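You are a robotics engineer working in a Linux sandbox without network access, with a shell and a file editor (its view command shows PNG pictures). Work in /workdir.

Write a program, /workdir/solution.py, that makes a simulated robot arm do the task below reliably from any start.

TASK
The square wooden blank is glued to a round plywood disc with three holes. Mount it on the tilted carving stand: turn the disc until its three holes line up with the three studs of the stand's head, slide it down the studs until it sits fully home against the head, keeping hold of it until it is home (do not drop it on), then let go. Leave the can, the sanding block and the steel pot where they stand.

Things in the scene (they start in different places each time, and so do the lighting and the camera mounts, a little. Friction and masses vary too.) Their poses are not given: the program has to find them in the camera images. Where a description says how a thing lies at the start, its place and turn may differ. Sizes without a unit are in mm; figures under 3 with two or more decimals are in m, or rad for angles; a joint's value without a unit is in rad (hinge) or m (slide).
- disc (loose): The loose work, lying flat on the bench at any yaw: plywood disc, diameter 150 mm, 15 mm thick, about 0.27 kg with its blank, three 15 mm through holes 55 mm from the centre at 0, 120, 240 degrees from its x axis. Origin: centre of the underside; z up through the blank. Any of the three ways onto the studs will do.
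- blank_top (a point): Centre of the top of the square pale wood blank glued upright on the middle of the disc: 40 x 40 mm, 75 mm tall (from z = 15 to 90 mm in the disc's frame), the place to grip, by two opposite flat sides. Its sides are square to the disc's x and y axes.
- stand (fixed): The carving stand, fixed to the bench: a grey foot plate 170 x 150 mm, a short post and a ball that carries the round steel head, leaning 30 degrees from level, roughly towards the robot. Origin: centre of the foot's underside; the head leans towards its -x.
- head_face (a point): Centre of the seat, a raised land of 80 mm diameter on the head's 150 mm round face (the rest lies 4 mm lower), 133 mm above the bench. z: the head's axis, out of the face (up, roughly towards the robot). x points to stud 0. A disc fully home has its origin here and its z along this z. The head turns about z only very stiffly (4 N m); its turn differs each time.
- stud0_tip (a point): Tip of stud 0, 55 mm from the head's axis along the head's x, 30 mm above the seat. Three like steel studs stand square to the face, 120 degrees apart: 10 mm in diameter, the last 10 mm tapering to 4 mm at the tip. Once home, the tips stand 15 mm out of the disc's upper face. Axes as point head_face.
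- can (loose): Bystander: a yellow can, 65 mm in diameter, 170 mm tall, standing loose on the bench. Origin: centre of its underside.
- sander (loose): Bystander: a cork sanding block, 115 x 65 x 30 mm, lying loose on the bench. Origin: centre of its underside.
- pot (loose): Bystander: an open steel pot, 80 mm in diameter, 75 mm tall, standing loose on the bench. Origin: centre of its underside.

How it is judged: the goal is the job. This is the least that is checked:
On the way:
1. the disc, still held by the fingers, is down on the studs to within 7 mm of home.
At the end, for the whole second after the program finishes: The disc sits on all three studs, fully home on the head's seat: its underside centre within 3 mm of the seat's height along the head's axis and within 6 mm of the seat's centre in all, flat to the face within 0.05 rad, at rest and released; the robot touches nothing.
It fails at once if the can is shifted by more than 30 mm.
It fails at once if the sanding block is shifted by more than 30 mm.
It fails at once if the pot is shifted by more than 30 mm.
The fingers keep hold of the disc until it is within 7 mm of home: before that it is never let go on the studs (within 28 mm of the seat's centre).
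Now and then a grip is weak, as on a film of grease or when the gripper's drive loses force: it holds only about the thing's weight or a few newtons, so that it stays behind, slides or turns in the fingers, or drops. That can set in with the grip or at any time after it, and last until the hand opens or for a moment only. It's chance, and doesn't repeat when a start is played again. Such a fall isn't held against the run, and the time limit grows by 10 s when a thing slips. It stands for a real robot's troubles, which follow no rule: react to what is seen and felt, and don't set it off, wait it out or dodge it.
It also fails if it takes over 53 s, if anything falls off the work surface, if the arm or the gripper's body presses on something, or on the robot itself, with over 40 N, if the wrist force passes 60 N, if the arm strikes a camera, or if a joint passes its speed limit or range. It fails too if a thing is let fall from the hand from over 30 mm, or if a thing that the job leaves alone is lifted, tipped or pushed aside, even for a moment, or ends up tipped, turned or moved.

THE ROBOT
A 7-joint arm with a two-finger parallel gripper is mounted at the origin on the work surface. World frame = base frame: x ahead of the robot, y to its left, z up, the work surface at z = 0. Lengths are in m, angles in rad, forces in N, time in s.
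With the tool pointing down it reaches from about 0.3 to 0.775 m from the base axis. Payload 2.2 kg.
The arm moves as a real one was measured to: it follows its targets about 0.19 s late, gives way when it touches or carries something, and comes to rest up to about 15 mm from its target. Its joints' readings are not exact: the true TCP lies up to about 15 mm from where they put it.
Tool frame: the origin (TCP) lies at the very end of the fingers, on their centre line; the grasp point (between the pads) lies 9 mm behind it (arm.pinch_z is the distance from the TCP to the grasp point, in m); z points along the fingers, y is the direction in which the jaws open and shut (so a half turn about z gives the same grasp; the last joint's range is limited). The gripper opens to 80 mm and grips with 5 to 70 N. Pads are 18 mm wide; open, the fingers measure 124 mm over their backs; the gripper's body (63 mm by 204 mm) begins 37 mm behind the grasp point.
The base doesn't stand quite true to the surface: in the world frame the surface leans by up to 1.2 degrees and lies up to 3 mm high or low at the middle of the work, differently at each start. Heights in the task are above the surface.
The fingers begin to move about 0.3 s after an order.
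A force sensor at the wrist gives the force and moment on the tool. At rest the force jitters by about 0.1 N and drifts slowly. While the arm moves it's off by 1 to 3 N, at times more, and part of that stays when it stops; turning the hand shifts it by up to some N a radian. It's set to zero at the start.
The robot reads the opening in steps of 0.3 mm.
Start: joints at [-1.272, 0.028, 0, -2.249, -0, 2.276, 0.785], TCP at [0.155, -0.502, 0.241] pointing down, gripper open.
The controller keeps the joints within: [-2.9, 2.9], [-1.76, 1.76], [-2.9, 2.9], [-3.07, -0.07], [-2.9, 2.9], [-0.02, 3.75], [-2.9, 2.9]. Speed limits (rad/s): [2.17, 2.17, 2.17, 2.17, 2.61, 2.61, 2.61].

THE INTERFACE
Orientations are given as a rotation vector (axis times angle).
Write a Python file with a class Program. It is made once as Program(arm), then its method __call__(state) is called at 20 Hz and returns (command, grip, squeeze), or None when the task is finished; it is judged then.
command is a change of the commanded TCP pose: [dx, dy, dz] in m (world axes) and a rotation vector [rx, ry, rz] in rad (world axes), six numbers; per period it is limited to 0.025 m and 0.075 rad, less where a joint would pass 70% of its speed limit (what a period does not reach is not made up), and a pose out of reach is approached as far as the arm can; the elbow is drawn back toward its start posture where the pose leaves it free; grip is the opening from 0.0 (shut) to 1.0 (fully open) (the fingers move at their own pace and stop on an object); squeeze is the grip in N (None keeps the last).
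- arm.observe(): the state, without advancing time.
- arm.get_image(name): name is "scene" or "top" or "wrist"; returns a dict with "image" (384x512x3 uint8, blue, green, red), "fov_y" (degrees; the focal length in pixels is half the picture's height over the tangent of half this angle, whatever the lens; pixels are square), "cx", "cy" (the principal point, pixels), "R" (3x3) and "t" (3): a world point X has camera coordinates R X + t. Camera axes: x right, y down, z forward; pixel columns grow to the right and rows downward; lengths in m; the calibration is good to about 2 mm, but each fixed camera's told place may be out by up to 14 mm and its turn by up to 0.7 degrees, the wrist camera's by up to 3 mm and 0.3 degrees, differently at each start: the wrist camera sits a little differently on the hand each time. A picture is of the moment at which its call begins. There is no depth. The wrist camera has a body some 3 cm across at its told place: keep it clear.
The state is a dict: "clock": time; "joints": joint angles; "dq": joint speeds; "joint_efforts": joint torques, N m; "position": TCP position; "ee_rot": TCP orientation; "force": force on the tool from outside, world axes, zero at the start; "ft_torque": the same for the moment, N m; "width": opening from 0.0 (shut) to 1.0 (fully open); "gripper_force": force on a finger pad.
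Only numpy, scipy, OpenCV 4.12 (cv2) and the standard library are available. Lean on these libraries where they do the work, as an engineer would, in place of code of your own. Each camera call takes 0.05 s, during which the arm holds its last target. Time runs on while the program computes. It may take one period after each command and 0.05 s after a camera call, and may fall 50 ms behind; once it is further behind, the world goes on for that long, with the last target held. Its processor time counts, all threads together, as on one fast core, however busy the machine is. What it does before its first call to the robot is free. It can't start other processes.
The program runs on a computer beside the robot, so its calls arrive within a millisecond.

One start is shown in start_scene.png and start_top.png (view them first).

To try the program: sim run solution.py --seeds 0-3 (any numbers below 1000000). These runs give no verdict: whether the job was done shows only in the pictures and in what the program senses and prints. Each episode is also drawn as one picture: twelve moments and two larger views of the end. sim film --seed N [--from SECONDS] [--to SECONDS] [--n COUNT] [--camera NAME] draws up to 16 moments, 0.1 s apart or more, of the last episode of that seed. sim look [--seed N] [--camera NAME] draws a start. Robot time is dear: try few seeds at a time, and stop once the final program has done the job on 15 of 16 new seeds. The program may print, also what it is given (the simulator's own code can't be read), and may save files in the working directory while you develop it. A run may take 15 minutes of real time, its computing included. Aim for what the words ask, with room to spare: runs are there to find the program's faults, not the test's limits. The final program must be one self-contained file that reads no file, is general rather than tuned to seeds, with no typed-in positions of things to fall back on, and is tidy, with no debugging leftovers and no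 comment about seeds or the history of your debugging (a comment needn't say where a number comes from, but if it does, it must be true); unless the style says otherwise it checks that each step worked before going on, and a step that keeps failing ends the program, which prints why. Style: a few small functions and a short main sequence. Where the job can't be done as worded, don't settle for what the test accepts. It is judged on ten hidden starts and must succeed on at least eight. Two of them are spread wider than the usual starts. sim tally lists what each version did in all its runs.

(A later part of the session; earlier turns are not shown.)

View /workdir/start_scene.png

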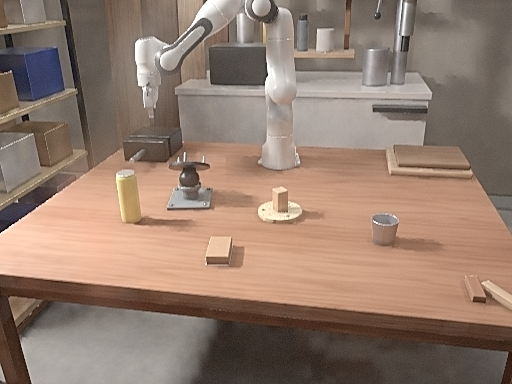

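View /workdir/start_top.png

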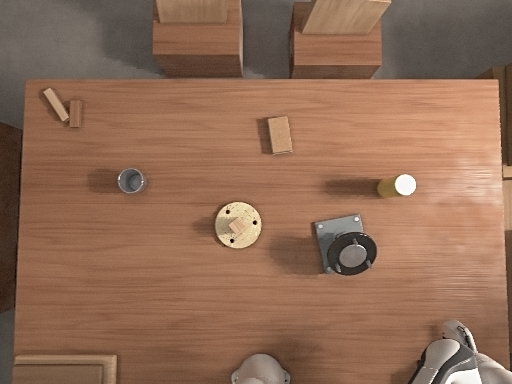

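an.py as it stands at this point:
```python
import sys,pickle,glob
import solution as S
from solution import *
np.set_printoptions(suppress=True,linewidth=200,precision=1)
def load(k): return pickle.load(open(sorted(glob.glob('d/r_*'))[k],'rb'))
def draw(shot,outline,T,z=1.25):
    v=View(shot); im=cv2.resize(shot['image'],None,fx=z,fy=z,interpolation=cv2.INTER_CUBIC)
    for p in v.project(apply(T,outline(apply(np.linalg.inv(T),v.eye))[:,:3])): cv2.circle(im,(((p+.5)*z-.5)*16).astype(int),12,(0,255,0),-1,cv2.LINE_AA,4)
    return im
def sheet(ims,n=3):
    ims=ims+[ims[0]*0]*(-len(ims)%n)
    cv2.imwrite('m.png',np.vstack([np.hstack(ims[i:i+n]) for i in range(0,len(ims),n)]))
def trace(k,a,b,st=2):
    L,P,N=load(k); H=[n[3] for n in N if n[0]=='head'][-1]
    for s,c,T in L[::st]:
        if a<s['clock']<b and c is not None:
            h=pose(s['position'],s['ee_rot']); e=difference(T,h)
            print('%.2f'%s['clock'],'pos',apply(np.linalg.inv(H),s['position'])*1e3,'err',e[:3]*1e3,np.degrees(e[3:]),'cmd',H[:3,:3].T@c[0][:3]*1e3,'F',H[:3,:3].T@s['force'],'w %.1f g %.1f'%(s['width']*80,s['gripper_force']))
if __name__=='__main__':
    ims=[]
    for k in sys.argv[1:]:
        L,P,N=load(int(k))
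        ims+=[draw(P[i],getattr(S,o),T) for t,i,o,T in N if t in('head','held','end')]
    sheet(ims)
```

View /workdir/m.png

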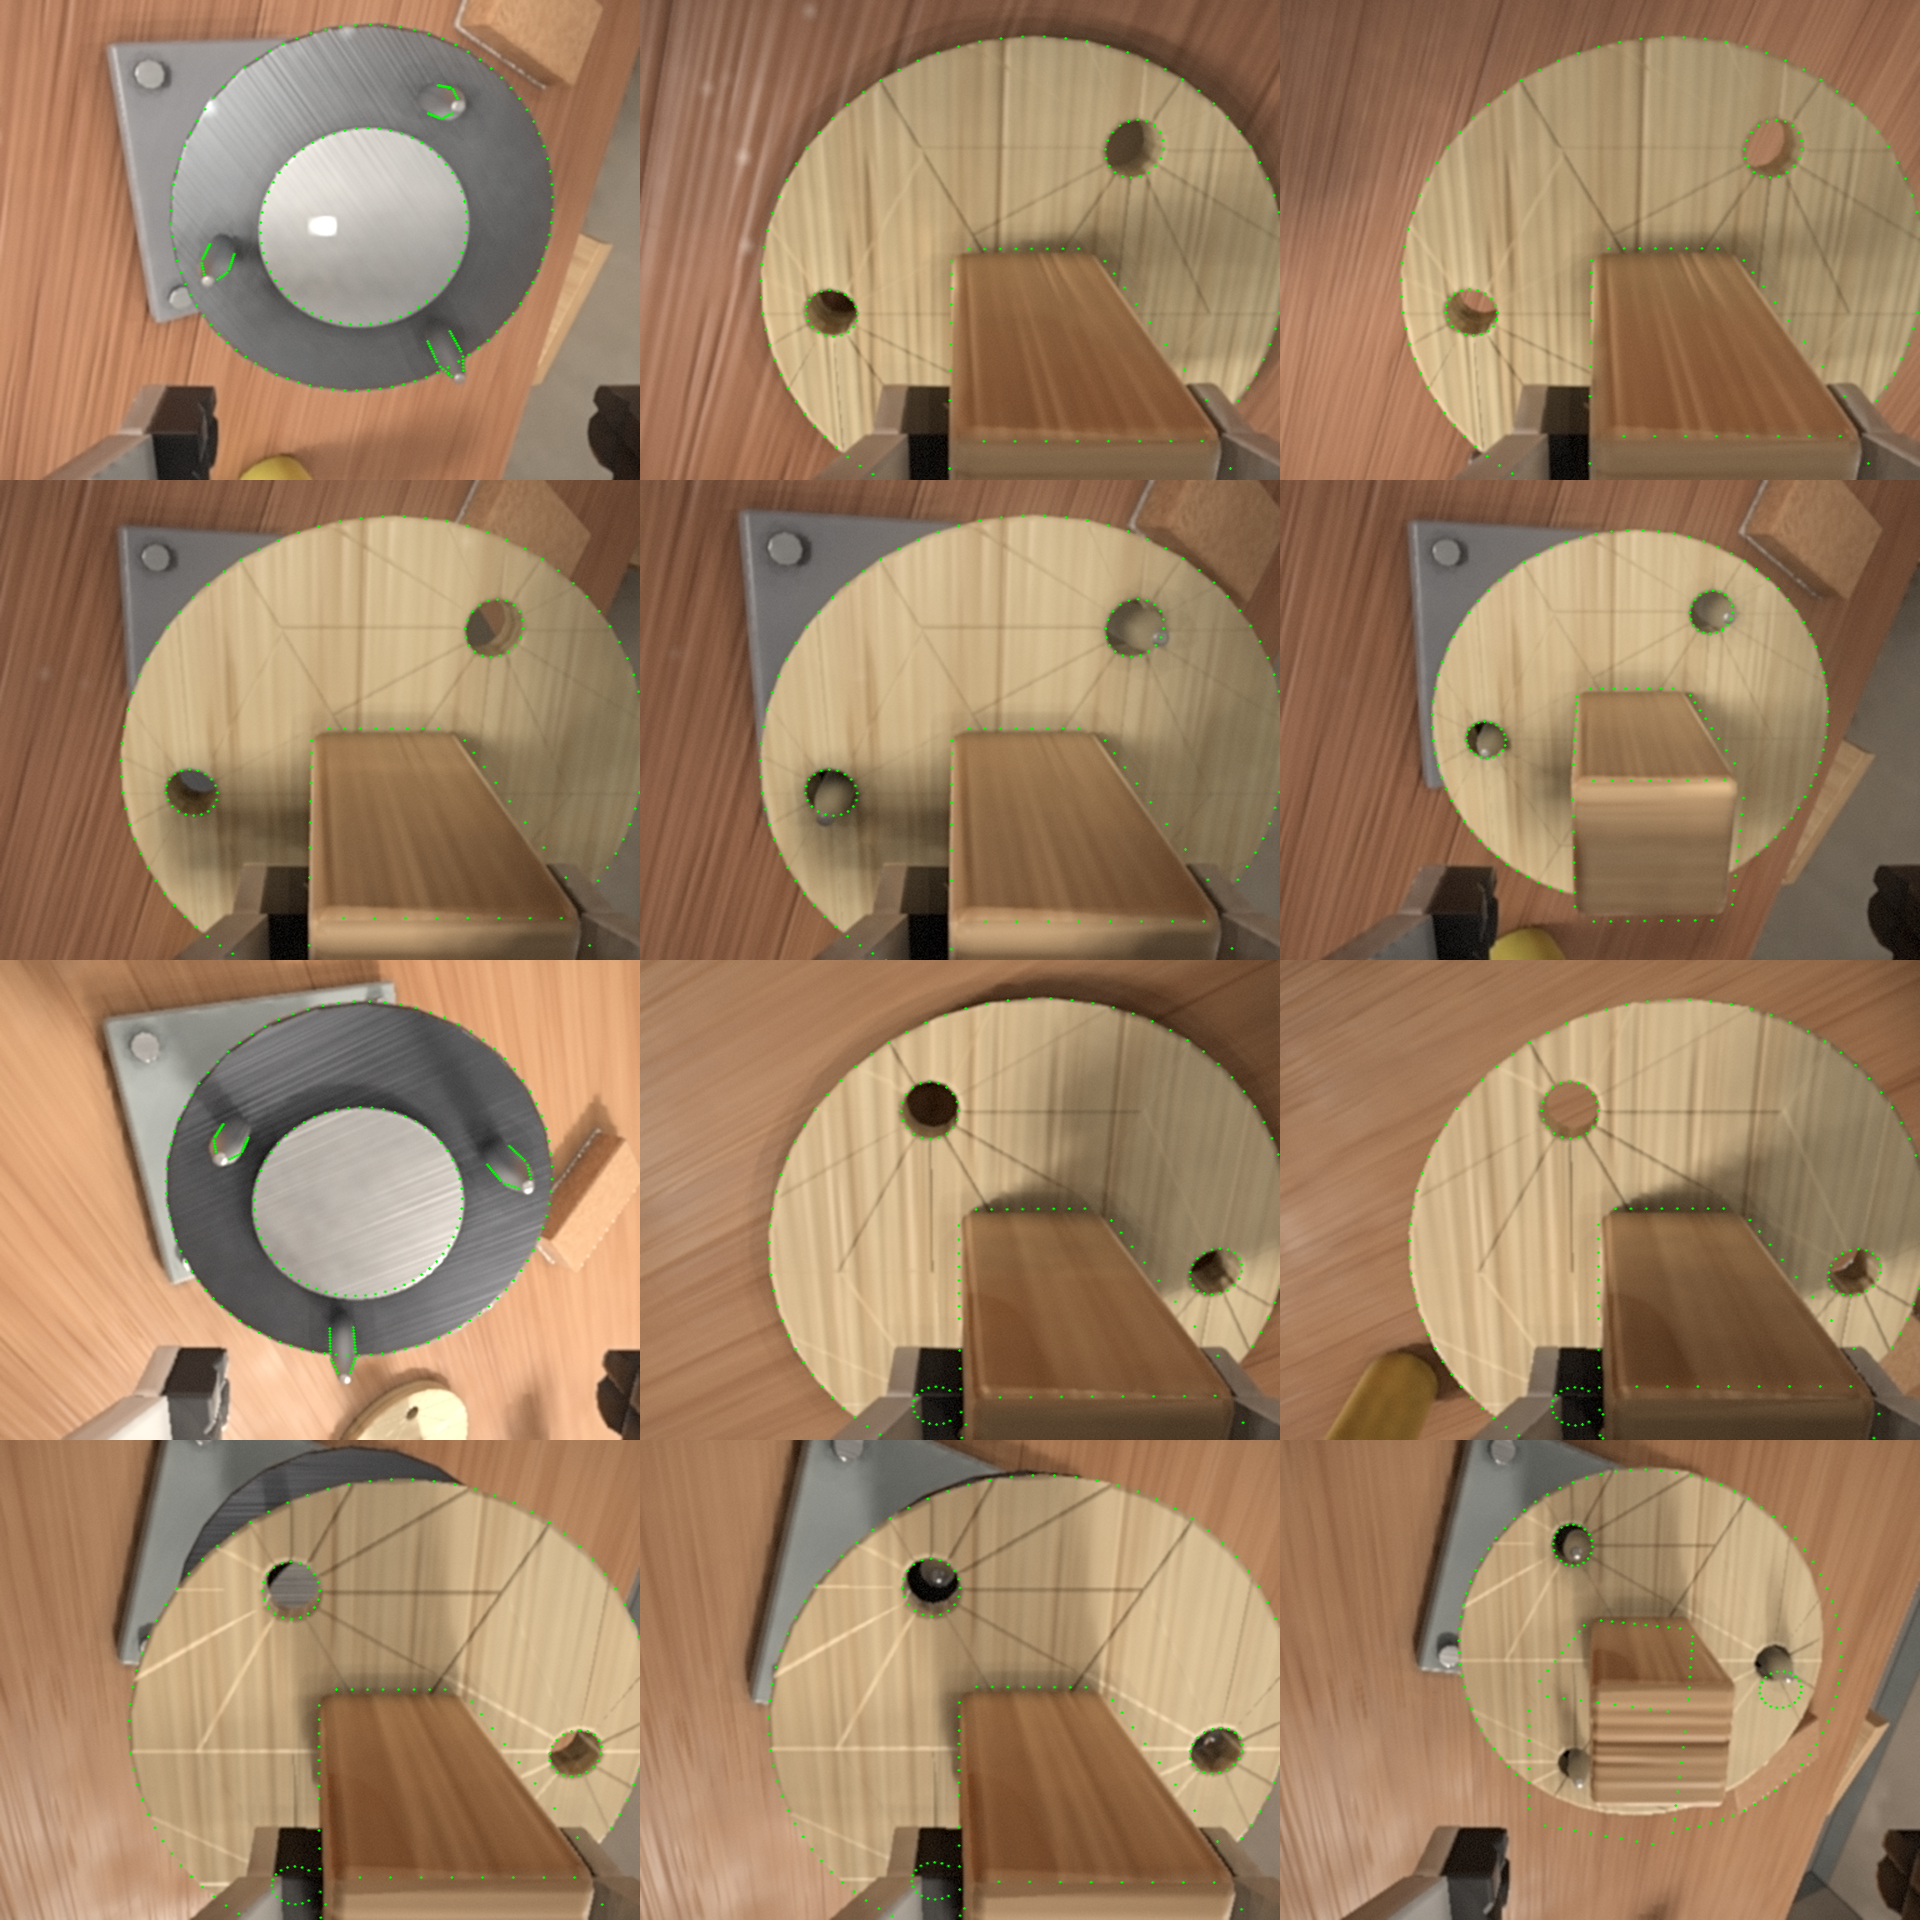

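```bash
cd /workdir; cat > kin.py <<'E'
import numpy as np
DH=[(0,.333,0),(0,0,-1),(0,.316,1),(.0825,0,1),(-.0825,.384,-1),(0,0,1),(.088,0,1)]
def fk(q):
    T=np.eye(4);Z=[];O=[]
    for (a,d,al),t in zip(DH,q):
        ca,sa=np.cos(al*np.pi/2),np.sin(al*np.pi/2);c,s=np.cos(t),np.sin(t)
        T=T@np.array([[c,-s,0,a],[s*ca,c*ca,-sa,-d*sa],[s*sa,c*sa,ca,d*ca],[0,0,0,1]]);Z.append(T[:3,2]);O.append(T[:3,3])
    c=np.sqrt(.5);T=T@np.array([[c,c,0,0],[-c,c,0,0],[0,0,1,.107+.1122],[0,0,0,1]])
    Z=np.array(Z);O=np.array(O)
    return T,np.vstack([np.cross(Z,T[:3,3]-O).T,Z.T])
E
cat > id.py <<'E'
from an import *
from kin import fk
E_=[];V=[]
for f in sorted(glob.glob('d/p1_*')):
    log,p=pickle.load(open(f,'rb')); s=log[0][0]
    print(fk(s['joints'])[0][:3,3]*1e3,s['position']*1e3)
    C=pose(s['position'],s['ee_rot'])
    for s,c in log[:-1]:
        T,J=fk(s['joints']); E_.append(np.linalg.pinv(J)@difference(C,pose(s['position'],s['ee_rot'])));V.append(s['dq'])
        C=moved(C,c)
E_=np.array(E_);V=np.array(V)
np.set_printoptions(precision=4)
for j in range(7):
    best=[]
    for lag in (0,1,2):
        e=np.roll(E_[:,j],lag);v=V[:,j];a=np.gradient(v)/.05;m=abs(v)>.02
        A=np.c_[v,np.sign(v),a,np.ones_like(v)][m];x=np.linalg.lstsq(A,e[m])[0];best.append((np.std(A@x-e[m]),lag,x))
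    print(j,best[0],'stuck',np.percentile(E_[abs(v)<.005,j],[3,50,97]))
E
python3 id.py
cat > cal.py <<'E'
from an import *
# radial misfit and the depth change for different visual radii / distortion
items=[]
for f in sorted(glob.glob('d/r_*')):
    L,P,N=pickle.load(open(f,'rb')); items+=[(t,P[i],getattr(S,o),T) for t,i,o,T in N if t in('head','held','disc near')]
for f in sorted(glob.glob('d/p1_*')):
    log,p=pickle.load(open(f,'rb')); H=search_head(View(p[2]),spot_stand(View(p[0])))
    for i in (3,4,5): items.append(('head',p[i],head_outline,measure_head(View(p[i]),H)))
for t,shot,o,T in items:
    v=View(shot); rows,pix,n,st=edge_profiles(v,o,T,(0,1,2) if t=='head' else (0,1),4)
    b=st[:,1:-1].argmax(1)+1; l,m,r=(st[np.arange(len(b)),b+k] for k in(-1,0,1)); e=pix+n*(b-4+np.clip(.5*(r-l)/np.maximum(2*m-l-r,1e-6),-1,1))[:,None]
    def res(x):
        X=rows[:,:3].copy()
        for part,k in((0,6),(2,7)):
            mm=rows[:,6]==part; X[mm,:2]*=(1+x[k]*1e-3/np.linalg.norm(X[mm,:2],axis=1,keepdims=True))
        u=(v.project(apply(moved(T,x[:6]),X))-v.centre)/v.focal; u=u*(1+x[8]*(u*u).sum(1,keepdims=True))*v.focal+v.centre
        return np.r_[((u-e)*n).sum(1)*np.sqrt(m/(m+.1)),.01*x[6:8],w*x[8]]
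    out=[]
    for w in(1e4,0.):
        x=least_squares(res,np.zeros(9),loss='cauchy',f_scale=.5,x_scale='jac').x
        out.append('dz %.1f dRim %.2f dSeat %.2f k1 %.3f rms %.2f'%(x[:3]@T[:3,2]*1e3,x[6],x[7],x[8],np.median(abs(res(x)))))
    print(t,' | '.join(out))
E
python3 cal.py
```

```text
[ 154.7 -502.1  242. ] [ 154.7 -502.1  242. ]
[ 154.7 -502.1  242. ] [ 154.7 -502.1  242. ]
[ 154.7 -502.1  242. ] [ 154.7 -502.1  242. ]
0 (np.float64(0.013171747750296245), 0, array([ 0.1904,  0.0052,  0.0033, -0.0141])) stuck [-0.0409 -0.0068  0.01  ]
1 (np.float64(0.006823632859537013), 0, array([ 0.2374,  0.018 ,  0.0216, -0.012 ])) stuck [-0.0321  0.0023  0.0121]
2 (np.float64(0.014990831246076171), 0, array([ 0.1765, -0.0004, -0.0087,  0.0114])) stuck [-0.0103  0.0119  0.0483]
3 (np.float64(0.00784667436786002), 0, array([ 0.2654,  0.0119,  0.0135, -0.0118])) stuck [-0.0248 -0.005   0.0177]
4 (np.float64(0.028865101591708516), 0, array([ 0.1622,  0.019 , -0.0004,  0.0109])) stuck [-0.0278  0.0092  0.0605]
5 (np.float64(0.005913765775028004), 0, array([ 0.1684,  0.0283,  0.0121, -0.003 ])) stuck [-0.0316  0.015   0.0291]
6 (np.float64(0.022298725624955607), 0, array([ 0.2145,  0.0162,  0.0096, -0.0088])) stuck [-0.0321  0.0047  0.0298]
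head dz 3.3 dRim -1.25 dSeat 0.20 k1 0.000 rms 0.20 | dz 3.1 dRim -1.29 dSeat 0.22 k1 0.010 rms 0.19
disc near dz 0.2 dRim -0.10 dSeat 0.00 k1 -0.000 rms 0.19 | dz 0.3 dRim -0.10 dSeat 0.00 k1 -0.001 rms 0.19
disc near dz 0.3 dRim -0.14 dSeat 0.00 k1 -0.000 rms 0.26 | dz 0.5 dRim -0.13 dSeat 0.00 k1 -0.006 rms 0.22
held dz 0.4 dRim -0.22 dSeat 0.00 k1 -0.000 rms 0.24 | dz 0.5 dRim -0.21 dSeat 0.00 k1 -0.003 rms 0.23
held dz 0.6 dRim -0.35 dSeat 0.00 k1 0.000 rms 0.35 | dz 0.3 dRim -0.37 dSeat 0.00 k1 0.010 rms 0.34
held dz -0.0 dRim 0.01 dSeat 0.00 k1 -0.000 rms 0.22 | dz 0.1 dRim 0.01 dSeat 0.00 k1 -0.002 rms 0.23
held dz -0.0 dRim 0.01 dSeat 0.00 k1 -0.000 rms 0.21 | dz 0.3 dRim 0.04 dSeat 0.00 k1 -0.009 rms 0.21
head dz 3.0 dRim -1.23 dSeat 0.36 k1 -0.000 rms 0.31 | dz 4.1 dRim -1.09 dSeat 0.27 k1 -0.049 rms 0.30
disc near dz -1.5 dRim 0.57 dSeat 0.00 k1 0.000 rms 0.23 | dz -2.7 dRim 0.40 dSeat 0.00 k1 0.044 rms 0.22
disc near dz -0.4 dRim 0.23 dSeat 0.00 k1 -0.000 rms 0.33 | dz -0.4 dRim 0.23 dSeat 0.00 k1 -0.000 rms 0.33
held dz -0.5 dRim 0.27 dSeat -0.00 k1 -0.000 rms 0.27 | dz 0.5 dRim 0.35 dSeat 0.00 k1 -0.026 rms 0.28
held dz 0.2 dRim -0.10 dSeat -0.00 k1 -0.000 rms 0.35 | dz 0.5 dRim -0.06 dSeat -0.00 k1 -0.009 rms 0.35
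held dz -0.3 dRim 0.19 dSeat 0.00 k1 -0.000 rms 0.44 | dz 0.5 dRim 0.47 dSeat 0.00 k1 -0.036 rms 0.36
held dz -0.2 dRim 0.10 dSeat 0.00 k1 -0.000 rms 0.52 | dz 1.0 dRim 0.30 dSeat 0.00 k1 -0.038 rms 0.36
head dz 0.1 dRim -0.80 dSeat 0.27 k1 -0.000 rms 0.25 | dz 1.1 dRim -0.81 dSeat 0.19 k1 -0.021 rms 0.22
head dz 0.0 dRim -0.74 dSeat 0.32 k1 -0.000 rms 0.23 | dz 0.8 dRim -0.77 dSeat 0.24 k1 -0.017 rms 0.19
head dz 1.1 dRim -0.63 dSeat 0.49 k1 -0.000 rms 0.35 | dz 3.6 dRim -0.70 dSeat 0.43 k1 -0.084 rms 0.30
head dz 3.0 dRim -1.22 dSeat 0.27 k1 -0.000 rms 0.36 | dz 3.7 dRim -0.87 dSeat 0.24 k1 -0.052 rms 0.34
head dz 3.4 dRim -1.28 dSeat 0.24 k1 -0.000 rms 0.38 | dz 4.2 dRim -1.04 dSeat 0.18 k1 -0.047 rms 0.36
head dz 4.7 dRim -1.64 dSeat 0.11 k1 -0.000 rms 0.27 | dz 6.1 dRim -1.29 dSeat -0.03 k1 -0.086 rms 0.26
head dz 1.9 dRim -0.85 dSeat 0.79 k1 -0.000 rms 0.34 | dz 4.1 dRim -0.73 dSeat 0.54 k1 -0.072 rms 0.28
head dz 1.9 dRim -0.92 dSeat 0.81 k1 -0.000 rms 0.34 | dz 4.0 dRim -0.78 dSeat 0.57 k1 -0.066 rms 0.26
head dz 0.8 dRim -0.38 dSeat 0.80 k1 -0.000 rms 0.35 | dz 3.7 dRim -0.46 dSeat 0.46 k1 -0.135 rms 0.32
```

```bash
cd /workdir; cat > sur.py <<'E'
from an import *
from kin import fk
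q0=np.array([-1.272,.028,0,-2.249,0,2.276,.785])
class Sur:
    def __init__(s,q,fs=1,seed=0):
        s.q=q.copy();s.qd=q.copy();s.v=np.zeros(7);s.C=fk(q)[0]
        s.fr=np.array([.009,.018,.008,.013,.022,.028,.018])*fs; s.tau=np.array([.19,.23,.18,.25,.16,.16,.19]); s.m=np.array([.008,.016,.006,.012,.004,.006,.005])
        s.b=np.random.default_rng(seed).normal(0,.004,7)
    def step(s,c):
        s.C=moved(s.C,c); old=s.qd.copy()
        for k in range(2):
            T,J=fk(s.qd);P=np.linalg.pinv(J); s.qd=s.qd+P@difference(s.C,T)+(k==0)*.01*(np.eye(7)-P@J)@(q0-s.qd)
        for i in range(10):
            qd=old+(s.qd-old)*i/10
            v=(s.v+.005*(qd-s.q+s.b)/s.m); v=np.sign(v)*np.maximum(abs(v)-.005*s.fr/s.m,0); s.v=v/(1+.005*s.tau/s.m); s.q=s.q+.005*s.v
    def hand(s): return fk(s.q)[0]
def run(L,ctl,fs=1):
    a=Sur(L[0][0]['joints'],fs); out=[]
    for s,c,T in L[:-1]:
        out.append(difference(a.hand(),pose(s['position'],s['ee_rot']))); a.step(c[0])
    return np.array(out)
if __name__=='__main__':
  L,P,N=load(0); print(np.sqrt((run(L,None)**2).mean(0))*1e3)
  for name,(al,ki,kp,ff) in {'a':(.2,.15,0,0),'b':(.2,.2,.7,0),'c':(.2,.3,1,0),'d':(.2,.4,1.5,0),'e':(.2,.5,2,0),'f':(.25,.4,1.5,0),'g':(.2,.3,1.5,0),'h':(.2,.3,2.5,0)}.items():
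    R=[]
    for k in (0,1):
      L,P,N=load(k); H=[n[3] for n in N if n[0]=='head'][-1]
      s=[l[0] for l in L if l[0]['clock']>(20.1,23.1)[k]][0]
      for fs in(.7,1.3):
        a=Sur(s['joints'],fs,k); T0=a.hand(); G=H@above(.10)@np.linalg.inv(H)@T0; G[:3,3]=apply(H,np.array([0,0,.11]))
        st=difference(G,T0); Ts=[moved(T0,st*u) for u in (1-np.cos(np.linspace(0,np.pi,16)))/2]+[G]*4
        Ts+=[moved(G,np.r_[-H[:3,2]*.00125*i,0,0,0]) for i in range(45)]; Ts+=[Ts[-1]]*40
        ex=T0;pe=np.zeros(6);prev=T0;lat=[];Tp=T0
        for T in Ts:
            e=difference(ex,a.hand()); a.step(difference(T,prev)+ki*e+kp*(e-pe)); pe=e
            ex=moved(ex,al*difference(prev,ex)); prev=T
            lat.append(np.linalg.norm(apply(np.linalg.inv(H),apply(a.hand(),np.array([0,0,.055])))[:2]-apply(np.linalg.inv(H),apply(G,np.array([0,0,.055])))[:2]))
        lat=np.array(lat)*1e3; R.append([lat[22:36].max(),lat[36:50].max(),lat[50:66].max(),lat[85:].max()])
    print(name,al,ki,kp,np.array(R).max(0),np.array(R).mean(0))
E
python3 sur.py
```

```text
[ 5.7  6.4  7.7 16.8 17.3 20.1]
a 0.2 0.15 0 [10.9 12.3  7.1  6.3] [6.9 8.9 5.1 3.6]
b 0.2 0.2 0.7 [8.9 7.7 5.5 5.3] [6.3 5.5 2.7 2.6]
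c 0.2 0.3 1 [7.6 5.7 5.5 4.4] [5.6 2.9 2.2 2.2]
d 0.2 0.4 1.5 [6.3 2.4 5.  3.8] [4.6 1.1 1.9 1.7]
e 0.2 0.5 2 [5.2 1.1 4.  3.3] [3.8 0.8 1.5 1.5]
f 0.25 0.4 1.5 [6.7 1.6 5.  3.9] [5.  1.  1.9 1.6]
g 0.2 0.3 1.5 [6.7 4.7 5.3 4.2] [4.9 2.3 2.1 1.9]
h 0.2 0.3 2.5 [5.4 3.7 4.9 3.7] [4.  2.  2.  1.6]
```

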